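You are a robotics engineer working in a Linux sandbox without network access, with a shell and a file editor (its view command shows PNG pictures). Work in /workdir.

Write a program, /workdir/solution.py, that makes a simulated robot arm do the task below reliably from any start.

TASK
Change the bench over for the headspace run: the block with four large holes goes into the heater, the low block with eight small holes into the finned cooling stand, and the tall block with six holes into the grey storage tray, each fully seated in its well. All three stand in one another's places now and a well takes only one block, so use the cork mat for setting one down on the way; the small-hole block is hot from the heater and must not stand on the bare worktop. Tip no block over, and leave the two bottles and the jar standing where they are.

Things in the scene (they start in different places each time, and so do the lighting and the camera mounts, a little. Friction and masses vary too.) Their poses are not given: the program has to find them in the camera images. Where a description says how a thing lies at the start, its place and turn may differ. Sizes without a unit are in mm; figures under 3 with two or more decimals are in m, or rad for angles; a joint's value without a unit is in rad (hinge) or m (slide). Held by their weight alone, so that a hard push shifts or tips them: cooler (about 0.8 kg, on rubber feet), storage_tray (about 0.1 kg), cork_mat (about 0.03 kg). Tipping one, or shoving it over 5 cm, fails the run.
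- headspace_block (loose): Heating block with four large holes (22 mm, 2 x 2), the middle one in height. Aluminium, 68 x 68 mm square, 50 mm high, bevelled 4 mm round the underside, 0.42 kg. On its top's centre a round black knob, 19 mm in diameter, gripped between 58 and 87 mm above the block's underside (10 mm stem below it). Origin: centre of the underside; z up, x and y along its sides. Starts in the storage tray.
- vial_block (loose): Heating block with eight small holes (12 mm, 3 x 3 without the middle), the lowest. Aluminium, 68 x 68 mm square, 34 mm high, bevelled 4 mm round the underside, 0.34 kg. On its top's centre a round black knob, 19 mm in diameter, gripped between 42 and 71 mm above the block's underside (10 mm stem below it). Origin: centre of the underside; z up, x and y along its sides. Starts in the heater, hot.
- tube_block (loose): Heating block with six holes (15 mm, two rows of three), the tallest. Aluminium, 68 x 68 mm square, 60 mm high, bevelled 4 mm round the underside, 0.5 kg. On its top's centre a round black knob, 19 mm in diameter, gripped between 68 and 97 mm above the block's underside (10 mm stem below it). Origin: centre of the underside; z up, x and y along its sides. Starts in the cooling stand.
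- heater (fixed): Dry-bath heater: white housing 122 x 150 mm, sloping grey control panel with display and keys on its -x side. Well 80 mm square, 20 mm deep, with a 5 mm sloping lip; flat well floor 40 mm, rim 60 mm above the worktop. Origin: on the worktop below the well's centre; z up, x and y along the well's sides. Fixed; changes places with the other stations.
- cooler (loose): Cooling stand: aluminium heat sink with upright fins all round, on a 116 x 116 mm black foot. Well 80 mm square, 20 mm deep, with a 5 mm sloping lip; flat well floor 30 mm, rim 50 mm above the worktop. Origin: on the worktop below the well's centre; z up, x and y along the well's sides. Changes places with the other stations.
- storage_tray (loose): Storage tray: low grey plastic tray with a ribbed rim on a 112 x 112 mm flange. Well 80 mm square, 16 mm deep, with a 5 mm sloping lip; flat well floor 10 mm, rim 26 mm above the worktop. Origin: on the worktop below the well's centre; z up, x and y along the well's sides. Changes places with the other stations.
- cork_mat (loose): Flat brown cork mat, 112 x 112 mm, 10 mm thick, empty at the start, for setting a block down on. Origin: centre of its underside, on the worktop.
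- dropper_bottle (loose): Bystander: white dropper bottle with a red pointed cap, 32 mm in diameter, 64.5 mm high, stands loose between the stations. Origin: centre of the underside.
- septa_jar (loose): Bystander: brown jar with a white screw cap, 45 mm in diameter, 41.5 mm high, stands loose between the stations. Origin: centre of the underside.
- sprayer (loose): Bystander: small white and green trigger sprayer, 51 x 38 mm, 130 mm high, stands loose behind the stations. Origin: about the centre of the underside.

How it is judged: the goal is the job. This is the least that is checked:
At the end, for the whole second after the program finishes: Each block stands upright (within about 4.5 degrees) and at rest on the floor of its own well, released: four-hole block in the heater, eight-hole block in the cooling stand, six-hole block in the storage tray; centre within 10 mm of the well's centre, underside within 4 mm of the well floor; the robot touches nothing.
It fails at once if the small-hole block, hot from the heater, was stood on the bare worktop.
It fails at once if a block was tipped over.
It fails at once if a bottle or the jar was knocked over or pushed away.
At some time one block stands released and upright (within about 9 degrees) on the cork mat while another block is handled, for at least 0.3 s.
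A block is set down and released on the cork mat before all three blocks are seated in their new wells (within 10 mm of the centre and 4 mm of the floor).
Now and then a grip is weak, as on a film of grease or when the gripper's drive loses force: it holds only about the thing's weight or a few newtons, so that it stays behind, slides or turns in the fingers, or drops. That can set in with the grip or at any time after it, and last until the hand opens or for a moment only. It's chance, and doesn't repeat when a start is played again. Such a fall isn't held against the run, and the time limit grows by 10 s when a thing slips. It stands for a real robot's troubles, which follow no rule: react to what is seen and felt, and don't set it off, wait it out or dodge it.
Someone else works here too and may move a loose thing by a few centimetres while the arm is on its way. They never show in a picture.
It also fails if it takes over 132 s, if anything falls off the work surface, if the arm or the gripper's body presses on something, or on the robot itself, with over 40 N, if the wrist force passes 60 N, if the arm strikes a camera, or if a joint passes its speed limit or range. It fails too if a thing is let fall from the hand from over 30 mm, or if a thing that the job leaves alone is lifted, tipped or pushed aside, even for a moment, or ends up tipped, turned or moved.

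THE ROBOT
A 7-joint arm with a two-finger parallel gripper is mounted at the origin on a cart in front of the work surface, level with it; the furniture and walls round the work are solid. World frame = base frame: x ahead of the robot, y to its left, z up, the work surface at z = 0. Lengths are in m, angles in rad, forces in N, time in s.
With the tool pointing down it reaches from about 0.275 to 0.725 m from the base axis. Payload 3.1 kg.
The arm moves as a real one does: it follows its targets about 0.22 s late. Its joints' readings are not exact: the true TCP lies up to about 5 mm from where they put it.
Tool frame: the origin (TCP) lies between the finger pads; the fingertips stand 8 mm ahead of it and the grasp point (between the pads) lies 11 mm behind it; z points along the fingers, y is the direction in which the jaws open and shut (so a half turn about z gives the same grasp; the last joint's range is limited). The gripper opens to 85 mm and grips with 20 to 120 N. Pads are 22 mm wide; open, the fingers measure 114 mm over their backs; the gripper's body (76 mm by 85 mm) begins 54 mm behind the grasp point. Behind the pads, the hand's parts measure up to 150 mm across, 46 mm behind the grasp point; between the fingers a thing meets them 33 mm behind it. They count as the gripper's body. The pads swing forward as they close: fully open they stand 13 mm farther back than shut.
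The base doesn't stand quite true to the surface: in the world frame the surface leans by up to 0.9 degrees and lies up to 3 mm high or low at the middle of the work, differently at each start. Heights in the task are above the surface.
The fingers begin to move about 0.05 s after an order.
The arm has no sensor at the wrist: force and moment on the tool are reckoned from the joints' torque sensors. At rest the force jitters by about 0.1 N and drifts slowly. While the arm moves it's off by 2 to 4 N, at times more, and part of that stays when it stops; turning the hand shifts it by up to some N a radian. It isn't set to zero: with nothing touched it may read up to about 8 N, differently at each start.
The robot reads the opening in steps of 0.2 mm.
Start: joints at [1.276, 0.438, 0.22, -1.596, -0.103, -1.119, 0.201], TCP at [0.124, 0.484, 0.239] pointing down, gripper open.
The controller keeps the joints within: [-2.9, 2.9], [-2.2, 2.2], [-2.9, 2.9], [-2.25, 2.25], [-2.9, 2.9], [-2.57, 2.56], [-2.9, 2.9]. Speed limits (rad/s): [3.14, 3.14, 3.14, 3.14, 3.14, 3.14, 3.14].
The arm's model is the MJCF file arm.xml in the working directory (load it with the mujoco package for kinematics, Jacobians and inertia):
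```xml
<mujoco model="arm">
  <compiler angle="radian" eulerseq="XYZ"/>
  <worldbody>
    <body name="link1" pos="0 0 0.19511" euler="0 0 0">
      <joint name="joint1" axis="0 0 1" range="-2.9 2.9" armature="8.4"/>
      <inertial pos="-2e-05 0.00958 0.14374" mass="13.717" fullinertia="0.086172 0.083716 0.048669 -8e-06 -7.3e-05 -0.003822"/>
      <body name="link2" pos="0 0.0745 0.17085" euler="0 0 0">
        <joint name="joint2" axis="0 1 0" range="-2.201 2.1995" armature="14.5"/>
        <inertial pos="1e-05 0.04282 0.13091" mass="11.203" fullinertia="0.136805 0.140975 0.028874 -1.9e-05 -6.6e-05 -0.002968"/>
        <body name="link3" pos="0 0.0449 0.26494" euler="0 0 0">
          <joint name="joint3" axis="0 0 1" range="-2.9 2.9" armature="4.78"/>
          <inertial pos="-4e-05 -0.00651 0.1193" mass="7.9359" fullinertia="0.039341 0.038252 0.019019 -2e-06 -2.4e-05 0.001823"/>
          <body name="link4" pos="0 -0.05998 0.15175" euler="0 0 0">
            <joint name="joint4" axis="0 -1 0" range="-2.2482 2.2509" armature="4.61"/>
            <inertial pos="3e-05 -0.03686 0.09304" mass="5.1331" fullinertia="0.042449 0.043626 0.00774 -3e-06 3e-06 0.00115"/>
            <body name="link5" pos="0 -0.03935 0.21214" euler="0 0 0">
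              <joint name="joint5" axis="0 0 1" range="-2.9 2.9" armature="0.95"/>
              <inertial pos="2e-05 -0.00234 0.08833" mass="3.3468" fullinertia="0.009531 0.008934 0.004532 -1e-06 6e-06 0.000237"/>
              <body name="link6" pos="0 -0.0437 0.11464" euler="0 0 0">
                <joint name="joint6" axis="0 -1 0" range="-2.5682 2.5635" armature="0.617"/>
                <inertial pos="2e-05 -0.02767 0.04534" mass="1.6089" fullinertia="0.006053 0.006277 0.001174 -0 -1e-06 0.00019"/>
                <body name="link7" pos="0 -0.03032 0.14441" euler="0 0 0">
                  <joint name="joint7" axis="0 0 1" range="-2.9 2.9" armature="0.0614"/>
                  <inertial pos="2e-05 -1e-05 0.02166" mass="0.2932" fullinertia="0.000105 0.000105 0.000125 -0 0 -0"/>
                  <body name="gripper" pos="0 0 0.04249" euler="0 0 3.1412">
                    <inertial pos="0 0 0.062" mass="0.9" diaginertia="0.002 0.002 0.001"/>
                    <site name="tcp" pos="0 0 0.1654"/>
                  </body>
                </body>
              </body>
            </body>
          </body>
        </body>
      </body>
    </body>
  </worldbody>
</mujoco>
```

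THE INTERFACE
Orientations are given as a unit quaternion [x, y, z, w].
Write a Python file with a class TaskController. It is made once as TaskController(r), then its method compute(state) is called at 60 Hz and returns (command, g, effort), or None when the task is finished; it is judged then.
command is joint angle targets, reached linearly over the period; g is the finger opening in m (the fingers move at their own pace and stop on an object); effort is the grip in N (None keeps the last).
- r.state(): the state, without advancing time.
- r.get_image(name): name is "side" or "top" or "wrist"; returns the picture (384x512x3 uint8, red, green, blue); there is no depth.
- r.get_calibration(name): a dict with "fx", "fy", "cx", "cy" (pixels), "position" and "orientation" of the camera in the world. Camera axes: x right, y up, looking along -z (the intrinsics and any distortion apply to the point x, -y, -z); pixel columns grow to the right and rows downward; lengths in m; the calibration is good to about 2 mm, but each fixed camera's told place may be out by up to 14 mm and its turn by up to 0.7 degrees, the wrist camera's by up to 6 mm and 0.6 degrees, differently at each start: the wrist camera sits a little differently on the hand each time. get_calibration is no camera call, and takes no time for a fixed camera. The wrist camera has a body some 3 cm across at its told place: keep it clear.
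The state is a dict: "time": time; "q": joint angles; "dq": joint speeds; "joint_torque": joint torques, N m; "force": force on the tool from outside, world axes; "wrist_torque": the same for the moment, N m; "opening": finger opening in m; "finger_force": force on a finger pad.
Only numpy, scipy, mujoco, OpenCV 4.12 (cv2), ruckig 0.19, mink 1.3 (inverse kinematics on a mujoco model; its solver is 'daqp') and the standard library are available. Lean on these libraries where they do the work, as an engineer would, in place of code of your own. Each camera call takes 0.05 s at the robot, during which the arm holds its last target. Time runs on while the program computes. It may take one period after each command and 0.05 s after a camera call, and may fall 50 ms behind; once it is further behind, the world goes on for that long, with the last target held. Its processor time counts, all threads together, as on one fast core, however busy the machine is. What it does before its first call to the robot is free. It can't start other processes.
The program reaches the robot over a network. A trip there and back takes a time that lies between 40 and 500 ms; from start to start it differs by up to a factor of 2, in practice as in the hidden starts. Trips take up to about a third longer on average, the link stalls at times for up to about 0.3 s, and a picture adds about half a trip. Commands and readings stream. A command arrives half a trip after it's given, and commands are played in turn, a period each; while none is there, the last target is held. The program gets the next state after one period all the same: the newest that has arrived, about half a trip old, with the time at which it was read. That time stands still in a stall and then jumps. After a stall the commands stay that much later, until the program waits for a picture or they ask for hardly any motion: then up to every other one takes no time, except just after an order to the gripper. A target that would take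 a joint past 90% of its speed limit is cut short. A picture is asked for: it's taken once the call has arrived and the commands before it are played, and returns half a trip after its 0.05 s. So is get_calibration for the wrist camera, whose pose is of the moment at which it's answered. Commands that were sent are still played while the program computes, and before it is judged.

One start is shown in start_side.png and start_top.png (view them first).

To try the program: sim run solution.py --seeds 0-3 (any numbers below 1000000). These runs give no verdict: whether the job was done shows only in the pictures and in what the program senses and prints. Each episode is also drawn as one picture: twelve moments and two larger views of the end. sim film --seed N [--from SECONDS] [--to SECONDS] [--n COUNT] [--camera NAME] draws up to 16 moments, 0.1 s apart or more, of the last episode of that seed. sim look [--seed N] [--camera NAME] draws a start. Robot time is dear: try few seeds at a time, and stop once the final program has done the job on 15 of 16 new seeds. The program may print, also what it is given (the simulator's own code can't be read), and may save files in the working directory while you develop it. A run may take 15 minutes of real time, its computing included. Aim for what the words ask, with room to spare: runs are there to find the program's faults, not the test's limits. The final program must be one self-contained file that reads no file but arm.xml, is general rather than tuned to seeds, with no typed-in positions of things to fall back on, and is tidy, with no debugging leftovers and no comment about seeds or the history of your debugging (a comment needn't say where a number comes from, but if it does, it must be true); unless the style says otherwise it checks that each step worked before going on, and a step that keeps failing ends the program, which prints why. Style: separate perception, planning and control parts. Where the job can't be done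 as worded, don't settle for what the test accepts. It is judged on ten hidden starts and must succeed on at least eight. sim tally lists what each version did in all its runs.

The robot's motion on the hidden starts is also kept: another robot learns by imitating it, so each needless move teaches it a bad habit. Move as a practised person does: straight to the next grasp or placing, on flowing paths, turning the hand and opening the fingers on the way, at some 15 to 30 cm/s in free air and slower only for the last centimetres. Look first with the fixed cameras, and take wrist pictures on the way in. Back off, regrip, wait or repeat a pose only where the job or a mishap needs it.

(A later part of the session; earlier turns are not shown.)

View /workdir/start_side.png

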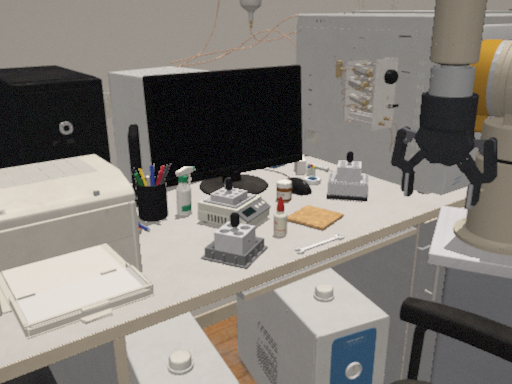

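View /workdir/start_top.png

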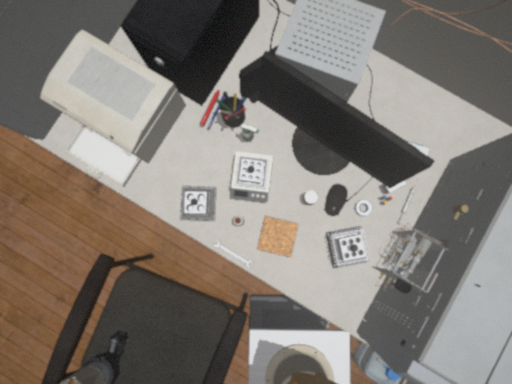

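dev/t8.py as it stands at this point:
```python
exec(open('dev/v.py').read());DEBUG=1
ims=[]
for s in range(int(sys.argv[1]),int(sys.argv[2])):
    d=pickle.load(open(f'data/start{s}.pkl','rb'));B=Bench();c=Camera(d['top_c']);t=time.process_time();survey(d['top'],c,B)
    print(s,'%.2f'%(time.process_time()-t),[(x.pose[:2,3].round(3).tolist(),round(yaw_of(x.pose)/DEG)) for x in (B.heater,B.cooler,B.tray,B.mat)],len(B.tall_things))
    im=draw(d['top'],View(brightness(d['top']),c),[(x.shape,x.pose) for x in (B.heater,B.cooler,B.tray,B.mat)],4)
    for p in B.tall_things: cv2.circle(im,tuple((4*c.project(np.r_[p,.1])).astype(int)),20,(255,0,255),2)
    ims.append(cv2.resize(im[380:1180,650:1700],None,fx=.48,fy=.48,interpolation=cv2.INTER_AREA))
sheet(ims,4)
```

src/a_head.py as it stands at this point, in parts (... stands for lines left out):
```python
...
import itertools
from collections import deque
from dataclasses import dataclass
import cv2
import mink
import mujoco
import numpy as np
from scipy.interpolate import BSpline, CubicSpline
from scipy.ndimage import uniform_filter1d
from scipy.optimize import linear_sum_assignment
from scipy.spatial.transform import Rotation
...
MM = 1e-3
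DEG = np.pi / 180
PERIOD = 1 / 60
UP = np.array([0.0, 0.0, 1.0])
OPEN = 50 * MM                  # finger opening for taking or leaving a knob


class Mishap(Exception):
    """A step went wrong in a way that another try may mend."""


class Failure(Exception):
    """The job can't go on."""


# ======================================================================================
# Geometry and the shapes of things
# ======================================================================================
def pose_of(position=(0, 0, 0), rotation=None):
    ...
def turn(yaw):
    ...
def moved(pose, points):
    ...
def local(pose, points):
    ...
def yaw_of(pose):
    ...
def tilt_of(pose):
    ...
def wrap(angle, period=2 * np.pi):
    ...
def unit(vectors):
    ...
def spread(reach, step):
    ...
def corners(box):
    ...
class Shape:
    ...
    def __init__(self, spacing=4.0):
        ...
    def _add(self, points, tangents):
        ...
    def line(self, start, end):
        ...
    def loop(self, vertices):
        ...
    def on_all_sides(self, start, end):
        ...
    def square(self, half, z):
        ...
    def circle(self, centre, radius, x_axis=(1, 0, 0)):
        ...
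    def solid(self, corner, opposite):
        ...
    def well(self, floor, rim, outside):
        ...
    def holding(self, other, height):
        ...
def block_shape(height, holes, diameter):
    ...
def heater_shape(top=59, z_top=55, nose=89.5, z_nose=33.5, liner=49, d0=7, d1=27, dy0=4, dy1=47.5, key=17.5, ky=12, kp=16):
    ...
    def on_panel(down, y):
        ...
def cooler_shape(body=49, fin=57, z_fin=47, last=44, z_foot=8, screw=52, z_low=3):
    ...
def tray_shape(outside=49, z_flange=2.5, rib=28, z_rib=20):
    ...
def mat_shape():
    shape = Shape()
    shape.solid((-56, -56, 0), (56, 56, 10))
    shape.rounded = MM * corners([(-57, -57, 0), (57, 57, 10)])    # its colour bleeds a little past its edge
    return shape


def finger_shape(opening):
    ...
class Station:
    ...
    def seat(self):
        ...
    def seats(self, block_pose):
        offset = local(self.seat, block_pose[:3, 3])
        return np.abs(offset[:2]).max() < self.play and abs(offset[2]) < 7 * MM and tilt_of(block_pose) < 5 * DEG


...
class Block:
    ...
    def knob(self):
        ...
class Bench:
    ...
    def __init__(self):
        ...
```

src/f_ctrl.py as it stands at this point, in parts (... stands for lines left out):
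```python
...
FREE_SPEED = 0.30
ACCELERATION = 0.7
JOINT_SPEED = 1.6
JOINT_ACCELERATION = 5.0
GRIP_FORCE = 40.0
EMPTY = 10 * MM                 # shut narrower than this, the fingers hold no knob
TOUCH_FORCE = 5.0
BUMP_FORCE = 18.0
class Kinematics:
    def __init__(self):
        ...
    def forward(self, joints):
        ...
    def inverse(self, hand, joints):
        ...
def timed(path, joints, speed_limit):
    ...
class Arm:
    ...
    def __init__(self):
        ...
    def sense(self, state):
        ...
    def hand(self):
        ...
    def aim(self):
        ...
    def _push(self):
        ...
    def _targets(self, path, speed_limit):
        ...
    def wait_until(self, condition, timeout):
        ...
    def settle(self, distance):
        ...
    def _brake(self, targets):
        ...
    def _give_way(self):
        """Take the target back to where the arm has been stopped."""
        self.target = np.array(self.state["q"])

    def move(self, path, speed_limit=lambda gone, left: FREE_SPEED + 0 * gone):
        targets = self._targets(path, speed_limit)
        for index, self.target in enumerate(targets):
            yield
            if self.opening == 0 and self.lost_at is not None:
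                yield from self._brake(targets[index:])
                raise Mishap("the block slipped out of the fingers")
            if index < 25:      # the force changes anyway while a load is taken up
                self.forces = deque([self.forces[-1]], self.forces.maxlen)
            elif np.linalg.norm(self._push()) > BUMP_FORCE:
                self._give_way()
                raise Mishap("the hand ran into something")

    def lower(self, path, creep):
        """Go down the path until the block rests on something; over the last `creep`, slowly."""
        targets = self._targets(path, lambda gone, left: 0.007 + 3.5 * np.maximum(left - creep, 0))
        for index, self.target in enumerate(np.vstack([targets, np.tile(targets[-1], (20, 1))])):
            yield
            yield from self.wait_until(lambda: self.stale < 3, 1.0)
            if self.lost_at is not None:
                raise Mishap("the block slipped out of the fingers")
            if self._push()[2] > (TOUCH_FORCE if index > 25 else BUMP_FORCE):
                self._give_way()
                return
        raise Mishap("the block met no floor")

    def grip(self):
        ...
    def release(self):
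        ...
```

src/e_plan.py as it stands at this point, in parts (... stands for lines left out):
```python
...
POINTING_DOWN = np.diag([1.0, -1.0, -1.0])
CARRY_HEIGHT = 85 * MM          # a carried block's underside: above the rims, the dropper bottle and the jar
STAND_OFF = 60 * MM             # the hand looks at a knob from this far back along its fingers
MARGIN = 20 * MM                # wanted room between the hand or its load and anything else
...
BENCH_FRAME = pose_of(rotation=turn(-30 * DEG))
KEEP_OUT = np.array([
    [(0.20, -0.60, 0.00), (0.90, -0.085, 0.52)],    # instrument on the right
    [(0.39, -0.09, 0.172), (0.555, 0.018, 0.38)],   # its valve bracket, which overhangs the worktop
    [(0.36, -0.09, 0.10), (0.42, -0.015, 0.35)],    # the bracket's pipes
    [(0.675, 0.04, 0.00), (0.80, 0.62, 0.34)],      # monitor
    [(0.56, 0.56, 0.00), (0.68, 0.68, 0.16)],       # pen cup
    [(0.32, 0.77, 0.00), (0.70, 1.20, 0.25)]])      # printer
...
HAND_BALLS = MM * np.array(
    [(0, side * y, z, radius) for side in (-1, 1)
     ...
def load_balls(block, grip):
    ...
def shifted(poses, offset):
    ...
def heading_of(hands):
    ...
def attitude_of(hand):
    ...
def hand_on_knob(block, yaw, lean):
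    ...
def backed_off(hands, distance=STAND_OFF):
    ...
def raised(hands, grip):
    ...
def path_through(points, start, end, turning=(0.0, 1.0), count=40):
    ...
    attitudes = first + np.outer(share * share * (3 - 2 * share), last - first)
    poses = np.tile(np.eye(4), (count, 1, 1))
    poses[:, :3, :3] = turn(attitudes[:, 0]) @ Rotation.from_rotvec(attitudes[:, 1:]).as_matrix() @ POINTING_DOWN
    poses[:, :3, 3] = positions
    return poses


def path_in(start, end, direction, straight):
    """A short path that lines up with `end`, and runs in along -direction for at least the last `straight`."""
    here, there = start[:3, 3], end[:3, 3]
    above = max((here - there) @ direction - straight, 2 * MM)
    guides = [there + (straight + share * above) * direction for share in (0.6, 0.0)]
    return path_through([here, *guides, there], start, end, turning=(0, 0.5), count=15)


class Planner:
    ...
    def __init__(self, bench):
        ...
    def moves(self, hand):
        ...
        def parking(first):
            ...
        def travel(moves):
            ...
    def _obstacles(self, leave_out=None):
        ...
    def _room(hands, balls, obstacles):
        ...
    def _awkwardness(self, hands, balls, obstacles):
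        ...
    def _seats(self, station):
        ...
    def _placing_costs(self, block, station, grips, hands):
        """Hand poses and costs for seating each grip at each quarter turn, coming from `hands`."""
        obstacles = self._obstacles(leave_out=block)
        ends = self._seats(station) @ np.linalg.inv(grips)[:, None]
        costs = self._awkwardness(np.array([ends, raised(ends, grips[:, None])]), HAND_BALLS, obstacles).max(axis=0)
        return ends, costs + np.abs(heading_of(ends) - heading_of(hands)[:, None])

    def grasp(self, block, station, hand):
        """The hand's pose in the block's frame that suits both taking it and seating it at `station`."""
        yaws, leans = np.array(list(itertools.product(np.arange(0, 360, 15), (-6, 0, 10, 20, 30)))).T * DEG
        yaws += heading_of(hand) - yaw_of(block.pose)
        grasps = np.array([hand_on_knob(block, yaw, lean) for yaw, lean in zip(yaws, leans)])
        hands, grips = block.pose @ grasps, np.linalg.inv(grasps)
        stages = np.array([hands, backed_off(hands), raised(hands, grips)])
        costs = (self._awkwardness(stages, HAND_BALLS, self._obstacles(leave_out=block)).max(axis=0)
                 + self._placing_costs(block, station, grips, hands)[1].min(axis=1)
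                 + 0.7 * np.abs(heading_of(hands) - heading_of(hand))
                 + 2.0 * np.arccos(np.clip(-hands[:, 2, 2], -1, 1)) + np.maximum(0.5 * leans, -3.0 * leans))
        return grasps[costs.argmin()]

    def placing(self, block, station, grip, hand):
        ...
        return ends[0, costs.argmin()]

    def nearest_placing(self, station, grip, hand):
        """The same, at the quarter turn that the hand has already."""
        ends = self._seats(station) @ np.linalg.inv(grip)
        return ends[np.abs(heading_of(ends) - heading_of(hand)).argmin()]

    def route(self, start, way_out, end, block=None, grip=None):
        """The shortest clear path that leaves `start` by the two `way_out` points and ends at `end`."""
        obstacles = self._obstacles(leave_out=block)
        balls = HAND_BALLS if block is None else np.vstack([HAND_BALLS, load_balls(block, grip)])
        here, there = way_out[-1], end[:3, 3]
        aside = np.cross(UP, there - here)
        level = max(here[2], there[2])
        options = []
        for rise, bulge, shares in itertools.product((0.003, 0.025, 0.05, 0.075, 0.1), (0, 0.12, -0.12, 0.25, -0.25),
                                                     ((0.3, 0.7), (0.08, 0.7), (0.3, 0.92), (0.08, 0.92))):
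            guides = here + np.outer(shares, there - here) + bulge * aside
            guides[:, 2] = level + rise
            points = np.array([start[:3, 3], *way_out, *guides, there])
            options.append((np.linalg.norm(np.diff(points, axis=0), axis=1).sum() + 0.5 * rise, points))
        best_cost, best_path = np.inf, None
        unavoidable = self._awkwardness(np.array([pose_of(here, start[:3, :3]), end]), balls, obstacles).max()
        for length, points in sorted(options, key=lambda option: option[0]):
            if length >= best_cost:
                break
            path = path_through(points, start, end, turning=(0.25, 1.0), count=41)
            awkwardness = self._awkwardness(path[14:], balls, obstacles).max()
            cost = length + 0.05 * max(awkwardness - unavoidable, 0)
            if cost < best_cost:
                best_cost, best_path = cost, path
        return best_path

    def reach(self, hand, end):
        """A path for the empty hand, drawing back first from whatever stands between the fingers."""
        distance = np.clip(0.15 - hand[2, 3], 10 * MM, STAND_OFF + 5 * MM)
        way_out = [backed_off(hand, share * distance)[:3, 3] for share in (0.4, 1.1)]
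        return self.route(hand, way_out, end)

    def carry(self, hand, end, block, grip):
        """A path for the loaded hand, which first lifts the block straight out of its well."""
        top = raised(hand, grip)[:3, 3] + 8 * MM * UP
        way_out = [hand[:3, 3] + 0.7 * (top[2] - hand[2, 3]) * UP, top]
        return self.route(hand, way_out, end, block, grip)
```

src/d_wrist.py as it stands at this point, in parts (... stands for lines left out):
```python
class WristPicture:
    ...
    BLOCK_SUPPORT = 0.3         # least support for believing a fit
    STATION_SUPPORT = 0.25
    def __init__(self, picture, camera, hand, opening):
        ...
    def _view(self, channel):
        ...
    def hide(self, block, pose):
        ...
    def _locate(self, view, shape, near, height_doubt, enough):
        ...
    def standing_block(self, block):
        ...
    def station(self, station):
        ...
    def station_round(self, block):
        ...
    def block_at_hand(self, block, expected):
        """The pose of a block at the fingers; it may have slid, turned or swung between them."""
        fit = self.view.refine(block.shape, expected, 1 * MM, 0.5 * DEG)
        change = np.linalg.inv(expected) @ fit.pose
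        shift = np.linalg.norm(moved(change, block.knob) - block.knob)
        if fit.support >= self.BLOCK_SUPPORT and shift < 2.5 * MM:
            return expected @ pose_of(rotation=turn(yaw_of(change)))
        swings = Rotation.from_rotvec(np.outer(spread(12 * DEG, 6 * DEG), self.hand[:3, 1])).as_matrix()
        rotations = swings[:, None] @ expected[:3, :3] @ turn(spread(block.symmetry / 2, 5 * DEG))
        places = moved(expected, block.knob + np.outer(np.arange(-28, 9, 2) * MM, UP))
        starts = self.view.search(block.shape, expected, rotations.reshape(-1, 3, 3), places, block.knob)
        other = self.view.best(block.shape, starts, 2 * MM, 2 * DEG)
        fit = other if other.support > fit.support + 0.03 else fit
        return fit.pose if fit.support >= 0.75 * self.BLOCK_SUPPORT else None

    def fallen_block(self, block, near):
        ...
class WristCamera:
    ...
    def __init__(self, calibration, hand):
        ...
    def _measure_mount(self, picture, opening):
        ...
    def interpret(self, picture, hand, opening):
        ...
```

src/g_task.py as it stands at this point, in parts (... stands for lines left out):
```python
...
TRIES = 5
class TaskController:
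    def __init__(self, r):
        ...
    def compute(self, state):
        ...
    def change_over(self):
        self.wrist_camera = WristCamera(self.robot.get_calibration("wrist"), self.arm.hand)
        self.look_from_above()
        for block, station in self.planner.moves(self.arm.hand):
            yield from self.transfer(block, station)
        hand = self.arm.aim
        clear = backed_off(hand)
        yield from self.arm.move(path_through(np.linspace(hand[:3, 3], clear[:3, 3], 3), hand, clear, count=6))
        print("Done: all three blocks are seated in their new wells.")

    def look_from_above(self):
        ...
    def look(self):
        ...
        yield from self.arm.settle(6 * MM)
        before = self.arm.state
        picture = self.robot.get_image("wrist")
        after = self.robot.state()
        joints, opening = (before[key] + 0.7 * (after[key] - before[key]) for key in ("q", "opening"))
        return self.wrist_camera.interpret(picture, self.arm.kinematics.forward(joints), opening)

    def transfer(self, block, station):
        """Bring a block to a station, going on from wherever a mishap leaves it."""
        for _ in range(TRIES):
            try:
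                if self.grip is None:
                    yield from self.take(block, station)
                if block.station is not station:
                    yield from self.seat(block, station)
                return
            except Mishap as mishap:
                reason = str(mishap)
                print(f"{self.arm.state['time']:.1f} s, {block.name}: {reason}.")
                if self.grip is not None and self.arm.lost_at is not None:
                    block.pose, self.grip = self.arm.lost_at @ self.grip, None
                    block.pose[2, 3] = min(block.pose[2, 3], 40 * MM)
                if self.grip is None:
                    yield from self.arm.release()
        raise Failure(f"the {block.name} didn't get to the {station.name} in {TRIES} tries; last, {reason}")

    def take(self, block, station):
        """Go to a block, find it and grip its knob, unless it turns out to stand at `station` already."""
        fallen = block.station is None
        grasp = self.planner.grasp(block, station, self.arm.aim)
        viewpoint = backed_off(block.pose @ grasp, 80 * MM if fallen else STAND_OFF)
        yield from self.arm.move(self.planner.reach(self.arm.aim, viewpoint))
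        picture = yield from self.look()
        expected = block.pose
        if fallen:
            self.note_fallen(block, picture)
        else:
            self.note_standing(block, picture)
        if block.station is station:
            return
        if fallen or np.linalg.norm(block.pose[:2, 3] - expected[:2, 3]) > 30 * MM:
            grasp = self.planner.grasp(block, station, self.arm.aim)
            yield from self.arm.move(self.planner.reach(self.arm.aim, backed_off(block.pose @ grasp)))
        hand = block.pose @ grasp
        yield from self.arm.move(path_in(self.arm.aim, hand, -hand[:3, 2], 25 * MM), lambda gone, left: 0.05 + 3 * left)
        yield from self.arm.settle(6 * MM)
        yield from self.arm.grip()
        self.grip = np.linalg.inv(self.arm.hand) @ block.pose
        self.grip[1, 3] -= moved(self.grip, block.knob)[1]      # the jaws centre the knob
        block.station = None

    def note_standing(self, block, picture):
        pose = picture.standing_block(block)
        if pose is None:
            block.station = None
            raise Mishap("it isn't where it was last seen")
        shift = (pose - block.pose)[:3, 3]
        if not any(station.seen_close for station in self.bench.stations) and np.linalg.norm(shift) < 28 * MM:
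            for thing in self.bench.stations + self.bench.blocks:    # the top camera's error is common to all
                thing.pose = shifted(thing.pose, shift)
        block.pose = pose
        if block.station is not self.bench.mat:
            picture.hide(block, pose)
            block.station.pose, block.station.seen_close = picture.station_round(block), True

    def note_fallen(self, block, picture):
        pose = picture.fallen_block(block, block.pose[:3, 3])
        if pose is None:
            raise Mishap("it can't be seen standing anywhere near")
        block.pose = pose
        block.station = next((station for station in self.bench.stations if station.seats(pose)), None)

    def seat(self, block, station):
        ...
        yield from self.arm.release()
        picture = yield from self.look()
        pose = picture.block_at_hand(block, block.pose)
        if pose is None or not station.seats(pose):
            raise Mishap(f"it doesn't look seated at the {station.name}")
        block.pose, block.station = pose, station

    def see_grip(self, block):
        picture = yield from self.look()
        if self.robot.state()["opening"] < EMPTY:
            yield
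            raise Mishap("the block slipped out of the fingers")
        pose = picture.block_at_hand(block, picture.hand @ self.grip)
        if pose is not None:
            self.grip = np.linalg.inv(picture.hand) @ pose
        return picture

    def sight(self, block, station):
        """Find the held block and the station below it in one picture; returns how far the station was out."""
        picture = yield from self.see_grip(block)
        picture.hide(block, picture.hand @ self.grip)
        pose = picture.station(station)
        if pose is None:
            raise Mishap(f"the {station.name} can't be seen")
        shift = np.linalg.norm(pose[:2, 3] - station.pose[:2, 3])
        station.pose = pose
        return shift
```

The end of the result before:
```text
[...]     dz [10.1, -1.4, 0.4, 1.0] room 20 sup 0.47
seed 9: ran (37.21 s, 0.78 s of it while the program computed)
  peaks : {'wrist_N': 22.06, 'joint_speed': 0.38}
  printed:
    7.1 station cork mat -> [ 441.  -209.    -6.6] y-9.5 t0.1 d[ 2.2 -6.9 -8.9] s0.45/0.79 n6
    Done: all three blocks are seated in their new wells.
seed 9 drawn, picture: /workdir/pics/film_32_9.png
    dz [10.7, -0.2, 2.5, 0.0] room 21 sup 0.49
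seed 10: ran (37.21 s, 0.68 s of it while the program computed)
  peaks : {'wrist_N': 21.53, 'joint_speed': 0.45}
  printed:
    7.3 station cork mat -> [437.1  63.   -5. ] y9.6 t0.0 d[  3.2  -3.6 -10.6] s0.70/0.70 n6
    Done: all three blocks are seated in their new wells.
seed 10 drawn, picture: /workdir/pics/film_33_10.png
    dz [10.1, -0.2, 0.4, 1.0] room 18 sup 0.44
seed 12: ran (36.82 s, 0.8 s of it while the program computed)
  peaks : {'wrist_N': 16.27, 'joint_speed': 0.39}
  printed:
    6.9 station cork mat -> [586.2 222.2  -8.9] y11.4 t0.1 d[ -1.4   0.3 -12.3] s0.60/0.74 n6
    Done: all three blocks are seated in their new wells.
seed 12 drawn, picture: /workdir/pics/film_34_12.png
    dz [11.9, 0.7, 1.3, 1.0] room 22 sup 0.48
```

```bash
cd /workdir; cat > dev/t9.py <<'E'
exec(open('dev/v.py').read())
def pic(c):
    p=WristPicture(c['im'],Camera(c['cal'],c['cam']),c['hand'],c['o'])
    for so,T in c['scr'][1:]:
        s=Shape();s.solids=so;p.screens.append((s,T));p.view.cover(s,T)
    return p
if __name__=='__main__':
  D=[]
  for s in range(13):
    C=pickle.load(open(f'data/run{s}.pkl','rb'))['calls'];i=[k for k,c in enumerate(C) if c['name']=='cork mat'][-1]
    D.append((C[i],C[i+1]['r'][2,3]-.01))
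  for prof in ([(56,0),(56,10)],[(55,0),(55,10)],[(56,1.5),(56,8.5),(54.5,10)],[(55.5,2),(55.5,8),(53.5,10)],[(55,2),(55,8),(53,10)]):
    B=Bench();B.mat.shape.rounded=MM*np.array([(a*h,b*h,z) for h,z in prof for a in(-1,1) for b in(-1,1)]);e=[]
    for c,z in D: B.mat.pose=c['pri'];e.append(pic(c).station(B.mat)[2,3]-z)
    print(prof,np.array(e)*1e3,np.mean(e)*1e3,np.std(e)*1e3)
E
python dev/t9.py; grep route data/out6.txt; grep -h mount data/out*.txt | tr -d '[]' | awk '{x+=$2;y+=$3;z+=$4;n++}END{print x/n,y/n,z/n}'; sed -n 15,26p data/out3.txt; python dev/plot.py 4 4 15
```

View /workdir/pics/b.png

```text
[(56, 0), (56, 10)] [-7.5 -6.5 -5.3 -7.  -7.  -4.1 -6.8 -6.2 -5.5 -6.2 -4.9 -7.3 -7.2] -6.274973749834305 0.9926176175646466
[(55, 0), (55, 10)] [-2.1 -1.5 -1.  -2.2 -1.6  0.1 -1.9 -1.6 -0.5 -1.7  0.2 -2.  -2.3] -1.3842954319615544 0.8047392085347196
[(56, 1.5), (56, 8.5), (54.5, 10)] [-5.9 -4.9 -4.  -5.5 -5.4 -2.7 -5.3 -5.1 -3.9 -4.9 -3.4 -5.6 -5.7] -4.789394221139366 0.9543838115642349
[(55.5, 2), (55.5, 8), (53.5, 10)] [-2.7 -1.9 -1.4 -2.7 -2.2 -0.2 -2.3 -2.  -0.9 -2.1 -0.3 -2.4 -2.7] -1.8294642830613108 0.8303993668602931
[(55, 2), (55, 8), (53, 10)] [-0.1  0.6  0.8 -0.3  0.5  1.9  0.2  0.5  1.6  0.1  2.2  0.3 -0.2] 0.6303315440116992 0.7802481479898765
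    0.0 route att [75.7  0. ] zmax 253 room 35
    4.9 route att [69.3 -0. ] zmax 163 room 57
    8.3 route att [68.3 -0. ] zmax 163 room 81
    11.3 route att [68.5  0. ] zmax 175 room 33
    14.8 route att [80.2 -0.3] zmax 173 room 8
    19.4 route att [79.9  0. ] zmax 159 room 33
    23.1 route att [78.5 -0.1] zmax 147 room 3
    27.9 route att [78.6 -0. ] zmax 158 room 27
    31.3 route att [73.9 -0. ] zmax 163 room 21
-0.242105 0.565789 0.0210526
    11.9 block_at_hand six-hole block -> [590.1 387.1  89.3] y95.6 t0.2 d[0. 0. 0.] s0.41/0.41 n1
    11.9 station cork mat -> [602.9 383.1 -10.7] y5.6 t0.0 d[-0.3 -0.1  0.5] s0.79/0.79 n6
    13.3 touch dz 11.7 dxy [0.2 0.1]
    13.6 block_at_hand six-hole block -> [603.1 383.2  11. ] y95.2 t0.1 d[0. 0. 0.] s0.43/0.43 n1
    13.6 route att [149.3  10. ] zmax 155 room 35
       mount [ 1.1  1.1 -1.8] 0.72
    15.4 standing_block eight-hole block -> [657.4 237.7  40.5] y1.4 t0.8 d[-1.5  0.   4.7] s0.50/0.50 n6
    15.4 station_round eight-hole block -> [658.9 235.8   0.4] y1.5 t0.8 d[ 0.1 -1.8  4.6] s0.61/0.61 n3
    16.9 route att [48.6  9.5] zmax 171 room 24
    19.9 block_at_hand eight-hole block -> [ 454.  -174.8   87.8] y-100.2 t0.7 d[0. 0. 0.] s0.36/0.36 n1
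    19.9 station cooling stand -> [ 446.4 -181.    -5.5] y-8.5 t0.8 d[-1.   0.6 -0.6] s0.45/0.45 n6
    21.3 touch dz 5.6 dxy [ 0.  -0.2]
```

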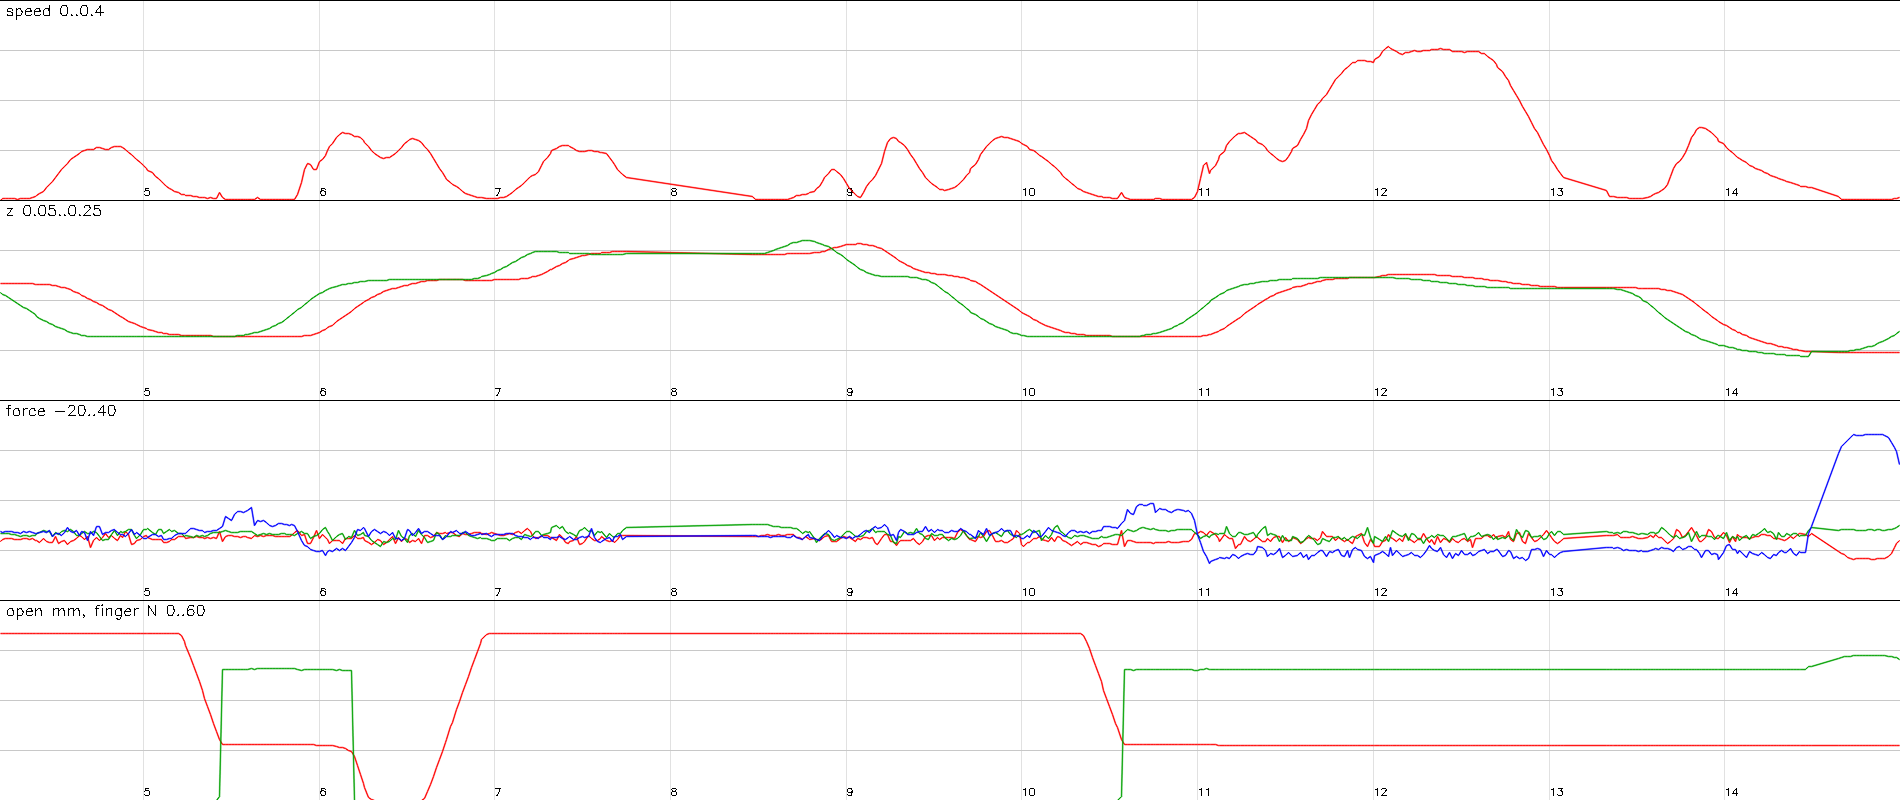

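```bash
cd /workdir; python - <<'E'
exec(open('dev/ed.py').read())
ed('a_head.py','corners([(-57, -57, 0), (57, 57, 10)])    # its colour bleeds a little past its edge','corners([(-54.7, -54.7, 0), (54.7, 54.7, 10)])    # by its colour it looks a little smaller',
'abs(offset[2]) < 7 * MM and tilt_of(block_pose) < 5 * DEG','abs(offset[2]) < 6 * MM and tilt_of(block_pose) < 4 * DEG')
ed('f_ctrl.py','''        """Take the target back to where the arm has been stopped."""
        self.target = np.array(self.state["q"])
''','''        """Take the target back to just short of where the arm has been stopped."""
        self.target = self.state["q"] + np.clip(0.5 * (self.state["q"] - self.target), -0.003, 0.003)
        yield
''','                self._give_way()','                yield from self._give_way()')
ed('e_plan.py','''        level = max(here[2], there[2])
''','',''' + bulge * aside
            guides[:, 2] = level + rise
''',''' + bulge * aside + rise * UP
''','(0.003, 0.025, 0.05, 0.075, 0.1)','(0.008, 0.03, 0.055, 0.08, 0.11)',
'''        """A path for the empty hand, drawing back first from whatever stands between the fingers."""
        distance = np.clip(0.15 - hand[2, 3], 10 * MM, STAND_OFF + 5 * MM)
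        way_out = [backed_off(hand, share * distance)[:3, 3] for share in (0.4, 1.1)]
''','''        """A path for the empty hand, which first draws back if a knob stands between the fingers."""
        if any(np.linalg.norm(local(block.pose, hand[:3, 3]) - block.knob) < 45 * MM for block in self.bench.blocks):
            way_out = [backed_off(hand, share * STAND_OFF)[:3, 3] for share in (0.3, 1.1)]
        else:
            way_out = [hand[:3, 3] + share * (end - hand)[:3, 3] for share in (0.02, 0.06)]
''','def grasp(self, block, station, hand):','def grasp(self, block, station, hand, stand_off=STAND_OFF):','[hands, backed_off(hands), raised','[hands, backed_off(hands, stand_off), raised',
'''def path_in(''','''def straight_path(start, end):
    return path_through(np.linspace(start[:3, 3], end[:3, 3], 3), start, end, count=15)


def lined_up(start, end, direction):
    """Whether the hand can go from `start` to `end`, along about -direction, in one short move."""
    offset = np.cross((start - end)[:3, 3], direction)
    return np.linalg.norm(offset) < 30 * MM and np.linalg.norm(attitude_of(start) - attitude_of(end)) < 20 * DEG


def path_in(''',
'''    def route(''','''    def second_viewpoint(self, block, grip, hand):
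        """A pose behind `hand`, from which the held block hides less of what lies below it."""
        steps = turn(heading_of(hand) + spread(100 * DEG, 25 * DEG)) @ (-0.07, 0, 0)
        hands = np.array([shifted(hand, step + rise * UP) for rise in (0.01, 0.07) for step in steps])
        balls = np.vstack([HAND_BALLS, load_balls(block, grip)])
        ahead = local(hand, hands[:, :3, 3])[:, 0]
        return hands[np.argmin(self._awkwardness(hands, balls, self._obstacles(leave_out=block)) + 10 * ahead)]

    def route(''')
ed('d_wrist.py','''        fit = self.view.refine(block.shape, expected, 1 * MM, 0.5 * DEG)
        change = np.linalg.inv(expected) @ fit.pose
        shift = np.linalg.norm(moved(change, block.knob) - block.knob)
        if fit.support >= self.BLOCK_SUPPORT and shift < 2.5 * MM:
            return expected @ pose_of(rotation=turn(yaw_of(change)))
''','''        slides = [expected @ pose_of(-slide * MM * UP) for slide in (0, 4, 8)]
        fit = self.view.best(block.shape, slides, 3 * MM, 0.5 * DEG)
        if fit.support >= self.BLOCK_SUPPORT + 0.12:
            return fit.pose
''')
s=open('src/g_task.py').read()
a=s.index('    def transfer(');b=s.index('    def note_standing')
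s=s[:a]+'''    def transfer(self, block, station):
        """Bring a block to a station, going on from wherever a mishap leaves it."""
        misses = 0              # pictures in a row that didn't show what was looked for
        for _ in range(TRIES):
            try:
                if self.grip is None:
                    yield from self.take(block, station, misses)
                    misses = 0
                if block.station is not station:
                    yield from self.seat(block, station, misses)
                return
            except Mishap as mishap:
                reason = str(mishap)
                print(f"{self.arm.state['time']:.1f} s, {block.name}: {reason}.")
                misses = misses + 1 if isinstance(mishap, NotSeen) else 0
            if self.grip is not None and self.arm.lost_at is not None:
                fall = self.arm.lost_at @ self.grip
                block.pose, self.grip = pose_of((*fall[:2, 3], 40 * MM), turn(yaw_of(fall))), None
            if self.grip is None:
                yield from self.arm.release()
        raise Failure(f"the {block.name} didn't get to the {station.name} in {TRIES} tries; last, {reason}")

    def take(self, block, station, misses):
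        """Go to a block, find it and grip its knob, unless it turns out to stand at `station` already."""
        stand_off = STAND_OFF + min(misses, 2) * 40 * MM
        grasp = self.planner.grasp(block, station, self.arm.aim, stand_off)
        yield from self.arm.move(self.planner.reach(self.arm.aim, backed_off(block.pose @ grasp, stand_off)))
        picture = yield from self.look()
        if block.station is None:
            self.note_fallen(block, picture)
        else:
            self.note_standing(block, picture)
        if block.station is station:
            return
        hand = block.pose @ grasp
        if block.station is None or not lined_up(self.arm.aim, hand, hand[:3, 2]):
            hand = block.pose @ self.planner.grasp(block, station, self.arm.aim)
        if not lined_up(self.arm.aim, hand, hand[:3, 2]):
            yield from self.arm.move(self.planner.reach(self.arm.aim, backed_off(hand)))
        yield from self.arm.move(path_in(self.arm.aim, hand, -hand[:3, 2], 28 * MM), lambda gone, left: 0.05 + 3 * left)
        yield from self.arm.settle(6 * MM)
        block.station = None
        yield from self.arm.grip()
        self.grip = np.linalg.inv(self.arm.hand) @ block.pose
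        self.grip[1, 3] -= moved(self.grip, block.knob)[1]      # the jaws centre the knob

'''+s[b:]
a=s.index('    def seat(');b=s.index('    def see_grip')
s=s[:a]+'''    def seat(self, block, station, misses):
        """Carry the held block to a station, lower it on to the floor, let go and check it."""
        above = raised(self.planner.placing(block, station, self.grip, self.arm.aim), self.grip)
        if misses:
            above = self.planner.second_viewpoint(block, self.grip, above)
        path = self.planner.carry(self.arm.aim, above, block, self.grip)
        yield from self.arm.move(path, lambda gone, left: 0.03 + 5 * gone)
        hand = yield from self.sight(block, station)
        if not lined_up(self.arm.aim, raised(hand, self.grip), UP):
            above = raised(self.planner.placing(block, station, self.grip, self.arm.aim), self.grip)
            yield from self.arm.move(self.planner.carry(self.arm.aim, above, block, self.grip))
            hand = yield from self.sight(block, station)

        straight = FLOOR_SEARCH + station.rim - station.floor + 5 * MM
        path = path_in(self.arm.aim, shifted(hand, -FLOOR_SEARCH * UP), UP, straight)
        yield from self.arm.lower(path, creep=FLOOR_SEARCH + 3 * MM)
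        if not station.seats(self.arm.hand @ self.grip):
            yield from self.see_grip(block)     # it may only have slid in the fingers
            if not station.seats(self.arm.hand @ self.grip):
                station.seen_close = False
                raise Mishap(f"it caught on the way down to the {station.name}")

        block.pose, self.grip = self.arm.hand @ self.grip, None
        yield from self.arm.release()
        picture = yield from self.look()
        pose = picture.block_at_hand(block, block.pose)
        if pose is None or not station.seats(pose):
            raise Mishap(f"it doesn't look seated at the {station.name}")
        block.pose, block.station = pose, station

'''+s[b:]
open('src/g_task.py','w').write(s)
ed('g_task.py','returns how far the station was out.','returns the hand\'s pose for seating it.',
'''            raise Mishap(f"the {station.name} can't be seen")
        shift = np.linalg.norm(pose[:2, 3] - station.pose[:2, 3])
        station.pose = pose
        return shift
''','''            raise NotSeen(f"the {station.name} can't be seen")
        station.pose = pose
        return self.planner.nearest_placing(station, self.grip, self.arm.aim)
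''','Mishap("it isn\'t where','NotSeen("it isn\'t where','Mishap("it can\'t be seen','NotSeen("it can\'t be seen',
'TRIES = 5\n','TRIES = 6\nFLOOR_SEARCH = 12 * MM          # how far below the expected floor a block is lowered, feeling for it\n',
'''        hand = self.arm.aim
        clear = backed_off(hand)
        yield from self.arm.move(path_through(np.linspace(hand[:3, 3], clear[:3, 3], 3), hand, clear, count=6))
''','''        yield from self.arm.move(straight_path(self.arm.aim, backed_off(self.arm.aim)))
''')
ed('a_head.py','class Failure','class NotSeen(Mishap):\n    """A picture didn\'t show what was looked for."""\n\n\nclass Failure')
ed('e_plan.py','''        if any(np.linalg.norm(local(block.pose, hand[:3, 3]) - block.knob) < 45 * MM for block in self.bench.blocks):
            way_out = [backed_off(hand, share * STAND_OFF)[:3, 3] for share in (0.3, 1.1)]
        else:
            way_out = [hand[:3, 3] + share * (end - hand)[:3, 3] for share in (0.02, 0.06)]
''','''        way_out = None
        if any(np.linalg.norm(local(block.pose, hand[:3, 3]) - block.knob) < 45 * MM for block in self.bench.blocks):
            way_out = [backed_off(hand, share * STAND_OFF)[:3, 3] for share in (0.3, 1.1)]
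''','''        top = raised(hand, grip)[:3, 3] + 8 * MM * UP
        way_out = [hand[:3, 3] + 0.7 * (top[2] - hand[2, 3]) * UP, top]
''','''        way_out = None
        if (hand @ grip)[2, 3] < CARRY_HEIGHT - 8 * MM:
            top = raised(hand, grip)[:3, 3] + 10 * MM * UP
            way_out = [hand[:3, 3] + 0.6 * (top[2] - hand[2, 3]) * UP, top]
''','''that leaves `start` by the two `way_out` points and ends at `end`."""
''','''from `start` to `end`, leaving by the two `way_out` points if given."""
        way_out = way_out or [start[:3, 3] + share * (end - start)[:3, 3] for share in (0.02, 0.06)]
''')
E
cat > dev/t10.py <<'E'
__name__='x';exec(open('dev/t9.py').read())
rng=np.random.default_rng(0);res={}
for s in map(int,sys.argv[1:]):
    for c in pickle.load(open(f'data/run{s}.pkl','rb'))['calls']:
        B=Bench();th={x.name:x for x in B.blocks+B.stations}[c['name']]
        if c['r'] is None: continue
        p=pic(c)
        if c['n'] in('station','standing_block'):
            for k in range(3):
                a=rng.uniform(0,7);d=rng.uniform(.02,.06);th.seen_close=th is not B.mat
                th.pose=pose_of(c['r'][:3,3]+[d*np.cos(a),d*np.sin(a),rng.normal()*.002+(.008 if th is B.mat else 0)],turn(yaw_of(c['r'])+rng.uniform(-15,15)*DEG*(k>0)))
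                r=getattr(p,c['n'])(th);e=99 if r is None else np.linalg.norm((r-c['r'])[:2,3])*1e3
                ok=e<(12 if th is B.mat else 2.5);res.setdefault(c['name'],[]).append(ok)
                if not ok: print(s,c['t'],c['name'],'d %.0f err %.1f'%(d*1e3,e),r is not None and round(p.view.refine(th.shape,r,.001,.01).support,2),round(p.view.refine(th.shape,c['r'],.001,.01).support,2))
        if c['n']=='standing_block':
            r=p.fallen_block(th,c['r'][:3,3]);e=99 if r is None else np.linalg.norm((r-c['r'])[:3,3])*1e3;res.setdefault('fallen',[]).append(e<3.5)
            if e>=3.5: print(s,c['t'],'fallen',c['name'],e,r is not None and tilt_of(r)/DEG)
        if c['n']=='block_at_hand':
            r=p.block_at_hand(th,c['pri'])
            if r is None or np.linalg.norm((r-c['pri'])[:3,3])>.0028: print(s,c['t'],'hand',c['name'],r is not None and ((r-c['pri'])[:3,3]*1e3,round(tilt_of(r)/DEG,1)))
print({k:(int(sum(v)),len(v)) for k,v in res.items()})
E
export OMP_NUM_THREADS=1; i=0; for S in "0 1 2" "3 4 5 6" "7 8 9" "10 11 12"; do i=$((i+1)); python dev/t10.py $S > /tmp/o$i & done; wait; cat /tmp/o[1-4]; python dev/t8.py 0 16 | awk '{print $1,$NF}' | xargs
```

View /workdir/pics/a.png

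```text
0 31.5167 hand six-hole block (array([-1.3,  0.2, -3.8]), np.float64(0.6))
1 32.5917 heater d 49 err 19.2 0.45 0.66
2 3.95 fallen six-hole block 99 False
2 8.5667 hand six-hole block (array([ 2.3, -1.2, -1.2]), np.float64(0.1))
2 17.2917 hand eight-hole block (array([-0.5, -0.4, -4.2]), np.float64(0.5))
2 19.5917 hand eight-hole block (array([ 0.1,  2.9, -0. ]), np.float64(0.5))
2 25.3333 heater d 34 err 3.4 0.53 0.69
{'six-hole block': (15, 15), 'fallen': (11, 12), 'cork mat': (9, 9), 'eight-hole block': (9, 9), 'cooling stand': (9, 9), 'four-hole block': (12, 12), 'heater': (7, 9), 'storage tray': (9, 9)}
3 19.8833 hand eight-hole block (array([-0.8,  0.3, -4.7]), np.float64(0.6))
3 21.5167 hand eight-hole block (array([-0.7, -0.3, -5. ]), np.float64(0.4))
4 13.0833 hand six-hole block (array([-1.1,  0.4, -6.1]), np.float64(0.3))
4 18.3917 cork mat d 58 err 44.7 0.49 0.39
5 7.45 hand four-hole block (array([-0.7,  0.5, -6. ]), np.float64(0.3))
{'six-hole block': (15, 15), 'fallen': (13, 13), 'cork mat': (26, 27), 'eight-hole block': (9, 9), 'cooling stand': (9, 9), 'four-hole block': (15, 15), 'heater': (9, 9), 'storage tray': (9, 9)}
7 24.875 hand eight-hole block (array([ 0.2,  0.4, -3.1]), np.float64(0.6))
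8 32.775 heater d 49 err 9.2 0.49 0.66
{'four-hole block': (18, 18), 'fallen': (12, 12), 'cork mat': (9, 9), 'six-hole block': (9, 9), 'storage tray': (9, 9), 'eight-hole block': (9, 9), 'cooling stand': (9, 9), 'heater': (8, 9)}
11 7.0417 cork mat d 41 err 28.7 0.34 0.6
{'four-hole block': (15, 15), 'fallen': (12, 12), 'cork mat': (8, 9), 'six-hole block': (12, 12), 'storage tray': (9, 9), 'eight-hole block': (9, 9), 'cooling stand': (9, 9), 'heater': (9, 9)}
0 2 1 2 2 2 3 2 4 3 5 2 6 2 7 2 8 2 9 2 10 2 11 3 12 2 13 2 14 3 15 2
```

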